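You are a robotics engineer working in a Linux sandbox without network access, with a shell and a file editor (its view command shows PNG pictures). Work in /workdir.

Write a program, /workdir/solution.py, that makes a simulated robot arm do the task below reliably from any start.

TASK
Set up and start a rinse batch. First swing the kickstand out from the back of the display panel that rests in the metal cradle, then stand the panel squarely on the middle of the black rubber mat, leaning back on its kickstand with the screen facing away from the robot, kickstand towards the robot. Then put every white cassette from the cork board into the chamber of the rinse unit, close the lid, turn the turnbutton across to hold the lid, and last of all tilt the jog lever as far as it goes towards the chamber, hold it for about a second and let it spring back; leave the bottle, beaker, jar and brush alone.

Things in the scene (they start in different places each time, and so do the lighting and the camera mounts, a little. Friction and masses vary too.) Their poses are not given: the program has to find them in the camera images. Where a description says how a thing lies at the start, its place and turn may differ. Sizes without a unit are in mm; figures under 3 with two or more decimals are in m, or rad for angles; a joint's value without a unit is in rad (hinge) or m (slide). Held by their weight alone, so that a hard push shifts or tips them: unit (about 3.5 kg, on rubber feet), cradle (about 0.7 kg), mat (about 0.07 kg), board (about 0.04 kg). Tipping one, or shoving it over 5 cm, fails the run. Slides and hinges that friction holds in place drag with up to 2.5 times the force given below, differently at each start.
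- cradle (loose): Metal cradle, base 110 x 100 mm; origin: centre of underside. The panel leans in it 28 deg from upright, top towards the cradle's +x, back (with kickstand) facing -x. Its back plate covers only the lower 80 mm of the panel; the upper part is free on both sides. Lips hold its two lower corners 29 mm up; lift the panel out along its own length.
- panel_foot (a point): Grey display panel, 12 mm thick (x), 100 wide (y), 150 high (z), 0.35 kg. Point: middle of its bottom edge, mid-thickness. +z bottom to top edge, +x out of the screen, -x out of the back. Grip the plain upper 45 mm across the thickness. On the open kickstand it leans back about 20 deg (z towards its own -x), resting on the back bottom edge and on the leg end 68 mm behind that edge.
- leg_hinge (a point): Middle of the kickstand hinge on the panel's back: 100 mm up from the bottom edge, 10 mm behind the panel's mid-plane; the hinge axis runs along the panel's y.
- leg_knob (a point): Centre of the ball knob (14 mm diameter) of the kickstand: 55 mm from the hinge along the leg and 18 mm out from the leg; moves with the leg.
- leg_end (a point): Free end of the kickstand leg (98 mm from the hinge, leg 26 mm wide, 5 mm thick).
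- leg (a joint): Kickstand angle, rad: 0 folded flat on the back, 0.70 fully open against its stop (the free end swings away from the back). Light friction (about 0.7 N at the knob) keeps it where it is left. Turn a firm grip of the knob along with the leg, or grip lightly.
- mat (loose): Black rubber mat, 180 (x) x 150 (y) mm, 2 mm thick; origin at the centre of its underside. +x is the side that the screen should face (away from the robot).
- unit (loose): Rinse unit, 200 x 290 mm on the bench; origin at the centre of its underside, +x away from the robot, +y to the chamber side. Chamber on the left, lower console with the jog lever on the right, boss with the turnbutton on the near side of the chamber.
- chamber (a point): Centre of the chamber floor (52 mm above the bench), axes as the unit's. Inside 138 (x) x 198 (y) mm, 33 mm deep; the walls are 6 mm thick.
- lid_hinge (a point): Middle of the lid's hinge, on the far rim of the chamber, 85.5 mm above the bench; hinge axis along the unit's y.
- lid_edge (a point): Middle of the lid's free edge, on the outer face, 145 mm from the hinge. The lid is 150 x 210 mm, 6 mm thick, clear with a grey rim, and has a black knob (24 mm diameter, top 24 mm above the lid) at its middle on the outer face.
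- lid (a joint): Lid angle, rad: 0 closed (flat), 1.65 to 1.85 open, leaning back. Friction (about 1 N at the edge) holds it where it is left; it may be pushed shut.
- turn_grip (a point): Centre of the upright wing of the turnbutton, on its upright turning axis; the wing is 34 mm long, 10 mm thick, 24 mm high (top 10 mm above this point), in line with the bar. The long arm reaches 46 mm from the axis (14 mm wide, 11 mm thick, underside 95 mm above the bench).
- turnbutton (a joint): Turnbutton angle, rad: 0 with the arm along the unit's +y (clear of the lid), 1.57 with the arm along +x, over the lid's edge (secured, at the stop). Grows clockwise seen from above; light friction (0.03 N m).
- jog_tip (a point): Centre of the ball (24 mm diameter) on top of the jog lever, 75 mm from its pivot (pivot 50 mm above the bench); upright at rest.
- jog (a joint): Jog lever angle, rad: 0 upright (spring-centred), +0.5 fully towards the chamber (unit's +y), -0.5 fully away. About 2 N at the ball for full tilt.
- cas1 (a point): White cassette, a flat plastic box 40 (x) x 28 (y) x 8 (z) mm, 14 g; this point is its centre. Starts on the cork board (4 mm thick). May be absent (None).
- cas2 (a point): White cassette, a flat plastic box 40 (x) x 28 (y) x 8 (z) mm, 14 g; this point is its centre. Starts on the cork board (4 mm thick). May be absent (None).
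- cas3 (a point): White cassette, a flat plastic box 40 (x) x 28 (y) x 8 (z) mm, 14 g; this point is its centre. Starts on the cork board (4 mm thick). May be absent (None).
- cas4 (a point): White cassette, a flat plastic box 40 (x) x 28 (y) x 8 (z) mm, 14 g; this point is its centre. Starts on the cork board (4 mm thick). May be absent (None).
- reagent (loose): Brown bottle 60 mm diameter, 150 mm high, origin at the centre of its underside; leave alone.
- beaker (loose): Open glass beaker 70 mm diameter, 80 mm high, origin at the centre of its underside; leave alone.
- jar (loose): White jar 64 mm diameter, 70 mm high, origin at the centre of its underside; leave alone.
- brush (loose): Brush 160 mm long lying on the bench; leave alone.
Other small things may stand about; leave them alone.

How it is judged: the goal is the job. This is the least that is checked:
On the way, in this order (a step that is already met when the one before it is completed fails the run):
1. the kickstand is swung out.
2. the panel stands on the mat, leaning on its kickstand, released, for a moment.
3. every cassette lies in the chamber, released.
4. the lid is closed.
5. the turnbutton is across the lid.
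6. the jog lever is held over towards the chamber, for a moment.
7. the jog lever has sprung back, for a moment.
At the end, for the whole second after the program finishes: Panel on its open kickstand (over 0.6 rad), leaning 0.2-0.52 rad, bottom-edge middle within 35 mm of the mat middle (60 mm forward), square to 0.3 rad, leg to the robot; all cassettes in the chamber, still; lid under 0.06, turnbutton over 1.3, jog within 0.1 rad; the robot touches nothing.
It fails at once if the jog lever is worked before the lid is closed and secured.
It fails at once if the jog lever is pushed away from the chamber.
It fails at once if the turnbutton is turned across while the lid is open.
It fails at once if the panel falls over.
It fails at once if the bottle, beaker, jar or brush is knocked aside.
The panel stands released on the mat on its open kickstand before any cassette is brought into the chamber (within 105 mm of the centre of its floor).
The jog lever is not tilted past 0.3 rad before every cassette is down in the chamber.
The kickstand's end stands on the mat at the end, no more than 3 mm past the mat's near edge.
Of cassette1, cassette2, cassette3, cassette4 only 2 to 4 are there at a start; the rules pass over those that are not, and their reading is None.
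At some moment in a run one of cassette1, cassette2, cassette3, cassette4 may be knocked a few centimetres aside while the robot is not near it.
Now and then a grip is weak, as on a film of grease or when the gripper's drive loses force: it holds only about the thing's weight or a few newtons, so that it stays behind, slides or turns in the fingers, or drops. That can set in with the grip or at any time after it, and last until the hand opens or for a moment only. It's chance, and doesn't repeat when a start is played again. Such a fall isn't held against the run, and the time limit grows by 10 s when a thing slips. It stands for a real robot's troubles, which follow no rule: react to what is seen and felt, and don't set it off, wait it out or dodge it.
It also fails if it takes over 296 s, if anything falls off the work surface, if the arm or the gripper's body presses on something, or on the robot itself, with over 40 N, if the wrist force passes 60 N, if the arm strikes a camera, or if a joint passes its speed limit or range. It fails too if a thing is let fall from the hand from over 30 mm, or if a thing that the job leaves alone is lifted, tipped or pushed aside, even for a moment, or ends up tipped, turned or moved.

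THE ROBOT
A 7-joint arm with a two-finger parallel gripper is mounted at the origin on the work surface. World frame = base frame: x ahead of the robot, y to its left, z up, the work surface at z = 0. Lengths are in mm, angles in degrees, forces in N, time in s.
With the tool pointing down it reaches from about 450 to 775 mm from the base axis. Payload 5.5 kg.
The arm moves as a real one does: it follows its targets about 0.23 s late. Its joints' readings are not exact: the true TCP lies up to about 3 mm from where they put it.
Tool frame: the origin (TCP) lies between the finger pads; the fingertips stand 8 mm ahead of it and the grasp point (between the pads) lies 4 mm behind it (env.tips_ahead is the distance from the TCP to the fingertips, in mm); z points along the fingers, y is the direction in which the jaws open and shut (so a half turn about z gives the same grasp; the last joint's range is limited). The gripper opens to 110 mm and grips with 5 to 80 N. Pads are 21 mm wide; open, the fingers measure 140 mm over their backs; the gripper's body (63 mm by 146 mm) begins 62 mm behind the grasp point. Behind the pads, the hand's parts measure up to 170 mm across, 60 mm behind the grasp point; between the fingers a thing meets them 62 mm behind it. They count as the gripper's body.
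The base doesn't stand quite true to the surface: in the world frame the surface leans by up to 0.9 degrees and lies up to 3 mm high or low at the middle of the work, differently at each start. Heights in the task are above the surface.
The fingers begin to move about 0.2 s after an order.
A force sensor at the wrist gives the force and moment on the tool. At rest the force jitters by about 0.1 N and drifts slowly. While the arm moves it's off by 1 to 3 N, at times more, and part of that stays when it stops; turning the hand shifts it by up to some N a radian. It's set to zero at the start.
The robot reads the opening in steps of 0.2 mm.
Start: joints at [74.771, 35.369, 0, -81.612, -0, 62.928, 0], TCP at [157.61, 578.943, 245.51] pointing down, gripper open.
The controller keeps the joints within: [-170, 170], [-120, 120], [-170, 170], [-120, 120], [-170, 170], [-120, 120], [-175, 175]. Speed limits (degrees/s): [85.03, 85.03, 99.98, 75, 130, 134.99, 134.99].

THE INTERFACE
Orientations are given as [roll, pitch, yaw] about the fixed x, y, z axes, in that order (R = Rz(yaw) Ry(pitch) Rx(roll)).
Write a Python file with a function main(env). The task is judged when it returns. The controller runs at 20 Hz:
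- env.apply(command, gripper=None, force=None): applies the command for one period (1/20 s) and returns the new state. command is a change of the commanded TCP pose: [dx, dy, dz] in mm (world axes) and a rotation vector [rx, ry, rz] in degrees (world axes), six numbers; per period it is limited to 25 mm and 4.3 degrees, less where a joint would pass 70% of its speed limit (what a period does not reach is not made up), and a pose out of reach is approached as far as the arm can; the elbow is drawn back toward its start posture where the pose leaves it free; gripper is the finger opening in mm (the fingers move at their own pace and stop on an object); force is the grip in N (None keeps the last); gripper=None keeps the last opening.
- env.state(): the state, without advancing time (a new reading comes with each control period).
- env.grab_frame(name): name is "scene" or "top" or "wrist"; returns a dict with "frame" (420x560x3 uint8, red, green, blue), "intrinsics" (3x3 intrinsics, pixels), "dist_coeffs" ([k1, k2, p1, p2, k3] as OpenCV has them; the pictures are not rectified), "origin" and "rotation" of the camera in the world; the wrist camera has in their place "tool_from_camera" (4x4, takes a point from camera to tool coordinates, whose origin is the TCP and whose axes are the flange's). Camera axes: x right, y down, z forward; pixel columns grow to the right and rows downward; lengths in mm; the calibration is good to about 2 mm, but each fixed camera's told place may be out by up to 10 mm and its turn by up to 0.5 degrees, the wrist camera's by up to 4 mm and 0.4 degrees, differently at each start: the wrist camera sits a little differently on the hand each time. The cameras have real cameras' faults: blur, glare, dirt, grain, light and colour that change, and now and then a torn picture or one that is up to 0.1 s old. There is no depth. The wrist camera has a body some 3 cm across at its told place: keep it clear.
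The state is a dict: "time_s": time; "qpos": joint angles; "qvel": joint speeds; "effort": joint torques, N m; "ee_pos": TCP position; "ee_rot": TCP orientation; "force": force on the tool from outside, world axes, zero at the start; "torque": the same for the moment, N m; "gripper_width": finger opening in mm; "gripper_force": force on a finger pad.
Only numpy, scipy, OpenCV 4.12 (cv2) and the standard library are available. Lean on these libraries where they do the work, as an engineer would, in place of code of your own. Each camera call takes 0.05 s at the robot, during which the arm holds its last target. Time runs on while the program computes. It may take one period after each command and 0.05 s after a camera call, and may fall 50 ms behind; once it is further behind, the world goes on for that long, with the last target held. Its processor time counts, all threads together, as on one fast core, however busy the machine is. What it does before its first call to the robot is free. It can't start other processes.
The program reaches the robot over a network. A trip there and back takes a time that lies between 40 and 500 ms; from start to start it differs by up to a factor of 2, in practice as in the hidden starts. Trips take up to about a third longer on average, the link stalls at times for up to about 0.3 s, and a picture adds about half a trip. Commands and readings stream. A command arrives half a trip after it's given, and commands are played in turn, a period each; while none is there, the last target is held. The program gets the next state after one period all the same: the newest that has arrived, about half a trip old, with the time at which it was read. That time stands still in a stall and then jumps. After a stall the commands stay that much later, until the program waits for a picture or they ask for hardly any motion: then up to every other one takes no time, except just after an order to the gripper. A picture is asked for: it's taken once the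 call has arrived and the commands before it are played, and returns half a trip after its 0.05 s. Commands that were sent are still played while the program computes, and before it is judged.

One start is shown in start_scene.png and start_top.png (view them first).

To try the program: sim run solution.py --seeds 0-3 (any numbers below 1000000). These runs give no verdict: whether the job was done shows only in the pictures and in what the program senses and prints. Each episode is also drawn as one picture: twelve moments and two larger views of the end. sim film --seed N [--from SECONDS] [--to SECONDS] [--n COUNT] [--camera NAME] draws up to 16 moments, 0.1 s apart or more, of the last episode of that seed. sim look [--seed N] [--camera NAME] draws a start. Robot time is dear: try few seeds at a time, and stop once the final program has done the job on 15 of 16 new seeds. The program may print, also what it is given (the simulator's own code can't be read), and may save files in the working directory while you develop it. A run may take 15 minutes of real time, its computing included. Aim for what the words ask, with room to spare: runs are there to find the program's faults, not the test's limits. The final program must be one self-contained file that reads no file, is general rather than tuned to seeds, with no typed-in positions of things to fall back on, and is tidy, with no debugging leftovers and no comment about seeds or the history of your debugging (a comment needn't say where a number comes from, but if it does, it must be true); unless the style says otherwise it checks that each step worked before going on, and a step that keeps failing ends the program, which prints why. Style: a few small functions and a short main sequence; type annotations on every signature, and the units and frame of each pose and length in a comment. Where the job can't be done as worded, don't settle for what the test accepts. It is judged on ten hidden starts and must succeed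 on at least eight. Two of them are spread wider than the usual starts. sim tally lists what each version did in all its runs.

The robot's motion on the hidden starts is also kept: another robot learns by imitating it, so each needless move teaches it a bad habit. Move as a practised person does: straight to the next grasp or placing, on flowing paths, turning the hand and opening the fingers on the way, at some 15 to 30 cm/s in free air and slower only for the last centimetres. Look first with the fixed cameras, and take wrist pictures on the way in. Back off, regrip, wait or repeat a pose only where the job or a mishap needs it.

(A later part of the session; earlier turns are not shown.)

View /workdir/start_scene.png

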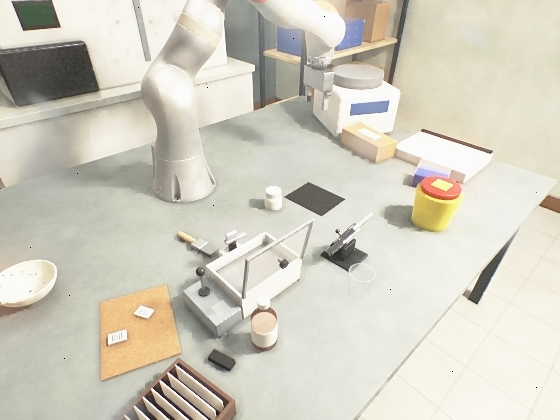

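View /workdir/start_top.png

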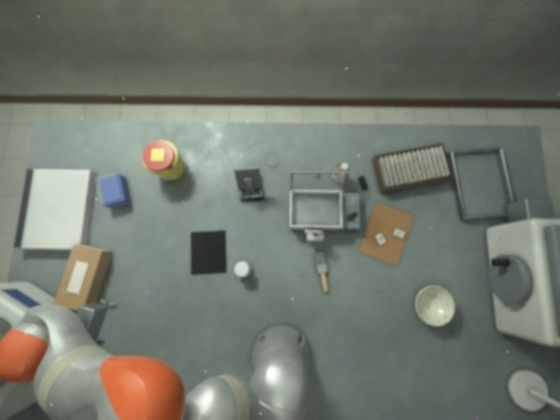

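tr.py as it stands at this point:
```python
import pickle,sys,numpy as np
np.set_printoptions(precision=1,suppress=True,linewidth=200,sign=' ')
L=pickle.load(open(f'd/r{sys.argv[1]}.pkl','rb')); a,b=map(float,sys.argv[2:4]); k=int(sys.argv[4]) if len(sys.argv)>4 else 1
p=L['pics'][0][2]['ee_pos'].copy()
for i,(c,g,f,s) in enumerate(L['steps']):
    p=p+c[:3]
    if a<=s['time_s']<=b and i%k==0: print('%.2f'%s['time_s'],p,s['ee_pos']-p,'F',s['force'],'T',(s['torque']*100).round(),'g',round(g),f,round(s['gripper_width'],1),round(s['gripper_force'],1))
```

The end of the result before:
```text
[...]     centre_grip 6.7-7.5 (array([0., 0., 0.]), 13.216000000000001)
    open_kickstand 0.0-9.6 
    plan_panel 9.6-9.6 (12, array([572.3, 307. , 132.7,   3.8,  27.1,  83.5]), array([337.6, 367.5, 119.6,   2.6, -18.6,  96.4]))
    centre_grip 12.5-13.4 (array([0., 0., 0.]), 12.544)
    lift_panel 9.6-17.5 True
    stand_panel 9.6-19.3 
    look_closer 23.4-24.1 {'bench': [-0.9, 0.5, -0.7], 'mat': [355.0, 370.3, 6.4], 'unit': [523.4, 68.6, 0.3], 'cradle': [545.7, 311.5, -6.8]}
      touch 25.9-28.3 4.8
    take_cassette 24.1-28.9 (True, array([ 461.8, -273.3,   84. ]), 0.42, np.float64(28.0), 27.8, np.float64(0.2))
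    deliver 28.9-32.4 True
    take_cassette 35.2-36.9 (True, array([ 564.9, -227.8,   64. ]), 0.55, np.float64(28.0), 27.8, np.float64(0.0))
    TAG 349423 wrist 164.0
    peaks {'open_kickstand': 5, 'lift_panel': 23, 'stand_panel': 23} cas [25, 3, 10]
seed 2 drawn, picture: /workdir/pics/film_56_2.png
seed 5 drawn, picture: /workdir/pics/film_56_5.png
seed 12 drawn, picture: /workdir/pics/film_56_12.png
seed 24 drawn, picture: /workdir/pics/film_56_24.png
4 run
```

View /workdir/pics/film_56_24.png

```bash
cd /workdir; python3 tr.py 24 38 40.1 2; echo; python3 tr.py 5 13.2 14.2 2; echo; python3 tr.py 5 16 19 3; echo; python3 tr.py 5 70.5 74 4
```

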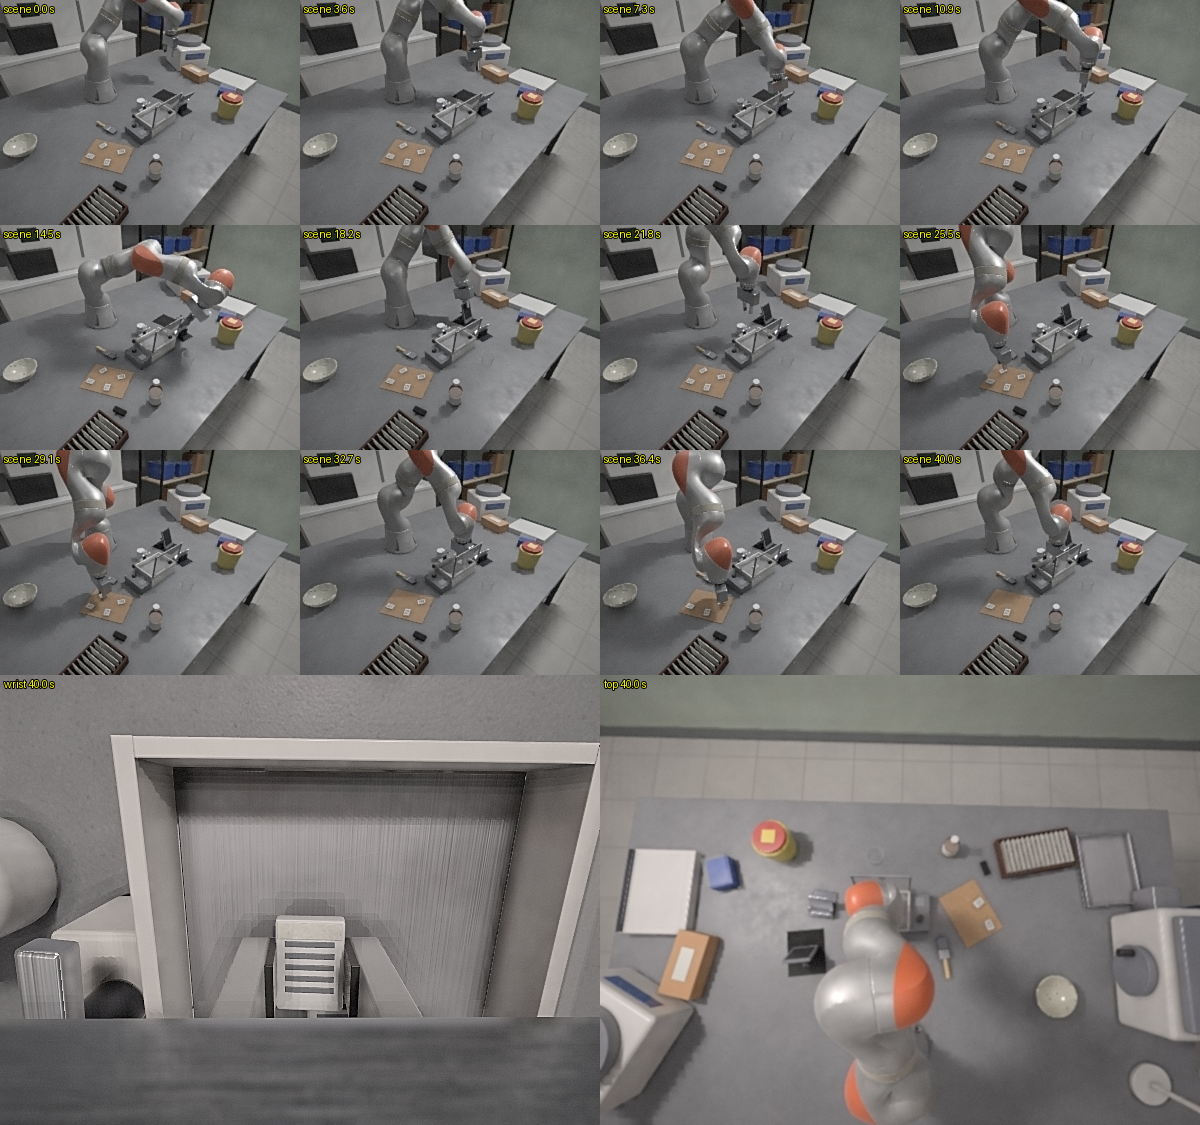

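```text
38.08 [535.6 -93.5 169.7] [ 18.9 -82.2  -6. ] F [-0.4 -1.   1.8] T [-5.  0. -0.] g 0 12 27.8 12.0
38.18 [530.  -67.3 169.7] [ 19.4 -84.3  -2.5] F [ 0.8 -1.1  0.6] T [-3.  0. -0.] g 0 12 27.8 12.0
38.27 [524.3 -41.1 169.6] [ 20.6 -89.4  -1.1] F [-0.1 -0.8 -0.2] T [-1.  0.  0.] g 0 12 27.8 12.0
38.38 [518.7 -15.  169.5] [ 20.3 -87.7  -0.3] F [-1.1  0.4 -0.9] T [-1.  1. -0.] g 0 12 27.8 12.0
38.48 [ 513.    11.2  169.5] [ 20.4 -87.8  -0. ] F [-0.8  0.8  0.9] T [-1.  1.  0.] g 0 12 27.8 12.0
38.58 [ 507.4   37.3  169.4] [ 20.4 -87.9   0.1] F [-0.8  0.7  0.5] T [-2.  1. -0.] g 0 12 27.8 12.0
38.67 [ 502.3   62.1  167.5] [ 19.9 -86.5   2.1] F [-0.7  0.   0. ] T [-1.  1.  0.] g 0 12 27.8 12.0
38.77 [ 499.9   79.   157.9] [ 16.6 -77.3  11.6] F [ 0.4  0.7  0.3] T [-1.  1.  0.] g 0 12 27.8 12.0
38.88 [ 500.1   87.2  142.3] [ 10.5 -57.7  26.5] F [-0.7  2.   0.4] T [ 3.  2. -0.] g 0 12 27.8 12.0
38.98 [ 501.9   89.5  124.6] [  4.5 -39.1  40.9] F [ 0.7  1.6  0.4] T [ 8.  3.  0.] g 0 12 27.8 12.0
39.08 [ 504.2   89.7  106.8] [ -0.8 -21.8  50.6] F [-0.   1.2  1.1] T [ 10.   3.   0.] g 0 12 27.8 12.0
39.18 [ 506.3   89.8   90.4] [ -3.8 -10.4  53.2] F [ 0.   1.1  1.6] T [ 8.  3. -0.] g 0 12 27.8 12.0
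39.27 [ 507.2   89.9   81.4] [-4.2 -5.2 48.1] F [-0.1  1.   0.6] T [ 4.  2. -1.] g 0 12 27.8 12.0
39.38 [ 507.4   89.9   76.8] [-2.9 -2.2 35.1] F [-1.   0.7 -0.9] T [ 1.  1.  0.] g 0 12 27.8 12.0
39.48 [ 507.5   89.9   72.3] [-1.8 -1.1 26.5] F [-0.   0.7 -0.3] T [ 0. -0. -0.] g 0 12 27.8 12.0
39.57 [ 507.5   89.9   67.8] [-1.  -0.5 21.3] F [ 0.1  0.6 -0.7] T [-0.  0.  0.] g 0 12 27.8 12.0
39.68 [ 507.5   89.9   64.9] [-0.3 -0.2 15.4] F [ 0.5  0.4 -1. ] T [-0.  1. -1.] g 0 12 27.8 12.0
39.78 [ 507.5   89.9   64.9] [-0.1 -0.1  9.7] F [ 0.2  0.2 -0.4] T [-1.  1. -0.] g 38 12 27.8 12.0
39.88 [ 507.5   89.9   64.9] [-0.   0.1  5.6] F [-4.8  0.9 22.5] T [14. 83. -3.] g 38 12 28.0 12.2

13.22 [ 502.8  281.5  135.4] [ 0. -0.  0.] F [ 0.6 -0.2 -0. ] T [-19. -73.  -3.] g 0 8 20.4 0.0
13.32 [ 502.8  281.5  135.4] [-0.1  0.   0.1] F [-6.9  0.8 14.4] T [ 27. 200.  -4.] g 0 8 13.4 6.8
13.42 [ 502.8  281.5  135.4] [-0.2  0.1  0.3] F [-2.  -0.2  7.6] T [-10.  61.  -3.] g 0 8 12.8 8.1
13.52 [ 502.8  281.5  135.4] [-0.2  0.1  0.3] F [-1.9 -0.1  7.6] T [-9. 60. -3.] g 0 60 12.8 8.1
13.62 [ 502.8  281.5  135.4] [-0.3  0.1  0.3] F [-8.3  1.4 25.6] T [ 45. 354. -25.] g 0 60 12.1 60.1
13.72 [ 504.6  281.   138.9] [-2.2  0.6 -2.9] F [-3.5  0.6 13.5] T [  0. 195. -17.] g 0 60 11.9 59.5
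13.82 [ 507.7  280.2  145. ] [-5.4  1.4 -9.1] F [-3.5  0.6 13.3] T [  0. 194. -17.] g 0 60 11.9 59.5
13.93 [ 510.9  279.3  151.2] [ -8.5   2.3 -15.1] F [-3.7  1.2  9. ] T [ -4. 137. -16.] g 0 60 11.9 59.4
14.02 [ 514.1  278.5  157.3] [-10.8   2.8 -20.3] F [-0.3  0.3 -4.4] T [-20. -96.  -3.] g 0 60 11.9 59.3
14.12 [ 517.3  277.6  163.5] [-11.9   3.1 -22.9] F [-1.8  0.7 -3.6] T [-20. -80.  -2.] g 0 60 11.9 59.3

16.12 [ 638.8  203.8  166.6] [  2.2   4.5  61.6] F [ 0.3 -1.  -2.7] T [-10.  54.  -1.] g 0 8 11.9 8.0
16.27 [ 641.1  204.   153.3] [  0.7   1.3  51.5] F [ 0.5 -0.8 -3.9] T [-6. 69.  1.] g 0 8 11.9 8.0
16.43 [ 645.2  204.3  140.4] [-5.1 -0.1 41.5] F [-0.2 -0.4 -4.8] T [-7. 77. -1.] g 0 8 11.9 8.0
16.57 [ 647.3  204.5  133.9] [-7.  -0.5 31.3] F [-0.2  0.2 -5.4] T [-5. 78.  2.] g 0 8 11.9 8.0
16.72 [ 647.7  204.5  132.9] [-4.9 -0.4 17.8] F [-0.2 -0.  -4.2] T [-5. 75.  1.] g 0 8 11.9 8.0
16.87 [ 648.   204.6  131.9] [-2.6 -0.3  8.2] F [-0.5 -0.3 -4.8] T [-5. 75.  1.] g 0 8 11.9 8.0
17.02 [ 648.3  204.6  130.9] [-1.5 -0.2  4.1] F [-0.4  0.1 -3.5] T [-6. 75.  0.] g 0 8 11.9 8.0
17.18 [ 648.7  204.6  129.5] [-1.3 -0.2  3.3] F [-0.1 -0.3 -4. ] T [-5. 74.  1.] g 0 8 11.9 8.0
17.32 [ 649.4  204.7  127.6] [-1.5 -0.2  3.9] F [-0.5 -0.1 -3.6] T [-6. 76.  1.] g 0 8 11.9 8.0
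17.46 [ 650.   204.8  125.6] [-1.9 -0.2  4.8] F [-0.5 -0.1 -3.9] T [-6. 75.  1.] g 0 8 11.9 8.0
17.62 [ 650.7  204.8  123.6] [-1.9 -0.2  5.1] F [-0.6 -0.2 -4. ] T [-5. 76.  1.] g 0 8 11.9 8.0
17.76 [ 651.3  204.9  121.6] [-2.  -0.2  5.3] F [-0.3 -0.1 -4.5] T [-6. 75.  1.] g 0 8 11.9 8.0
17.92 [ 652.   204.9  119.6] [-2.  -0.2  5.3] F [-0.1 -0.5 -4.1] T [-6. 74.  0.] g 0 8 11.9 8.0
18.07 [ 652.6  205.   117.6] [-2.  -0.2  5.2] F [-0.1 -0.3 -3.9] T [-7. 75.  0.] g 0 8 11.9 8.0
18.22 [ 653.1  205.   116.2] [-1.6  0.1  5. ] F [-6.7  3.1 14. ] T [ 58.  89.  24.] g 66 8 12.1 8.0
18.37 [ 653.1  205.   116.2] [-0.7  0.4  3.4] F [-6.8  2.2 15.2] T [ 41.  88.  20.] g 66 8 12.1 8.0
18.52 [ 653.1  205.   116.2] [-0.1  0.3  1.6] F [-6.2  1.  14.7] T [ 25.  87.  14.] g 66 8 12.1 8.0

70.59 [509.4 -21.  120.3] [ 0.1 -0.   4.9] F [-0.2 -0.1 -0.5] T [-3. -1. -0.] g 18 10 42.1 0.0
70.78 [509.4 -21.  120.3] [ 0.  -0.   1.1] F [-0.1 -0.  -0.1] T [-3. -0.  0.] g 0 10 36.7 0.0
70.98 [509.4 -21.  120.3] [ 0.   0.   0.2] F [-0.1  0.1  0.1] T [-3. -0. -0.] g 0 10 20.6 0.0
71.19 [509.4 -21.  120.3] [-1.3  0.3 -0. ] F [-18.5   4.   17.7] T [  86.  373.   10.] g 0 10 10.1 10.0
71.39 [507.8 -20.5 120.6] [ 0.4 -0.1 -0.4] F [-18.7   4.   18.3] T [  87.  376.   10.] g 0 10 10.1 10.0
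71.58 [507.7 -20.5 120.5] [ 0.1 -0.1 -0.2] F [-10.    2.3   7.3] T [  49.  198.    7.] g 0 10 9.9 10.0
71.78 [507.6 -20.5 120.4] [-0. -0. -0.] F [-3.3  0.8 -1.2] T [ 15.  64.   5.] g 0 10 9.9 10.0
71.98 [507.6 -20.5 120.4] [-0.2  0.  -0.1] F [-2.8  0.9 -0.3] T [  8.  53.   5.] g 0 10 9.9 10.0
72.19 [507.6 -20.5 120.4] [-0.3  0.1 -0.1] F [-3.4  0.9  3. ] T [ 15.  65.   6.] g 0 10 9.9 10.0
72.38 [507.2 -20.4 120.4] [-0.  -0.  -0.1] F [-3.9  1.4  4. ] T [ 30.  80.   7.] g 0 10 9.9 10.0
72.58 [507.1 -20.3 120.4] [ 0.1  0.  -0.1] F [-3.9  1.7  3.5] T [ 44.  65.   6.] g 0 10 9.9 10.0
72.78 [507.  -20.2 120.3] [-0.   0.  -0.1] F [-2.1  1.9  2.2] T [ 57.  38.   5.] g 0 10 9.9 10.0
72.98 [506.9 -20.1 120.3] [ 0.  0. -0.] F [-1.4  2.7  0.6] T [ 66.  19.   5.] g 0 10 9.9 10.0
73.18 [506.9 -20.1 120.3] [-0.   0.2 -0. ] F [-0.1  2.9  0.6] T [ 71.   8.   5.] g 0 10 9.9 10.0
73.39 [506.9 -20.1 120.3] [-0.1  0.2 -0. ] F [ 0.3  2.9  0.1] T [57. -5.  5.] g 0 10 9.9 10.0
73.58 [506.9 -20.1 120.3] [-0.   0.2 -0. ] F [ 0.6  3.   0. ] T [ 63. -14.  22.] g 42 10 10.1 10.1
73.78 [506.9 -20.1 120.3] [-0.   0.2  0. ] F [ 0.5  3.1  0.1] T [ 66. -11.  25.] g 42 10 10.1 10.2
73.98 [507.4 -20.4 129.3] [-0.5  0.3 -9. ] F [ 0.5 -0.3  0. ] T [-5. -5.  1.] g 42 10 40.8 0.0
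```

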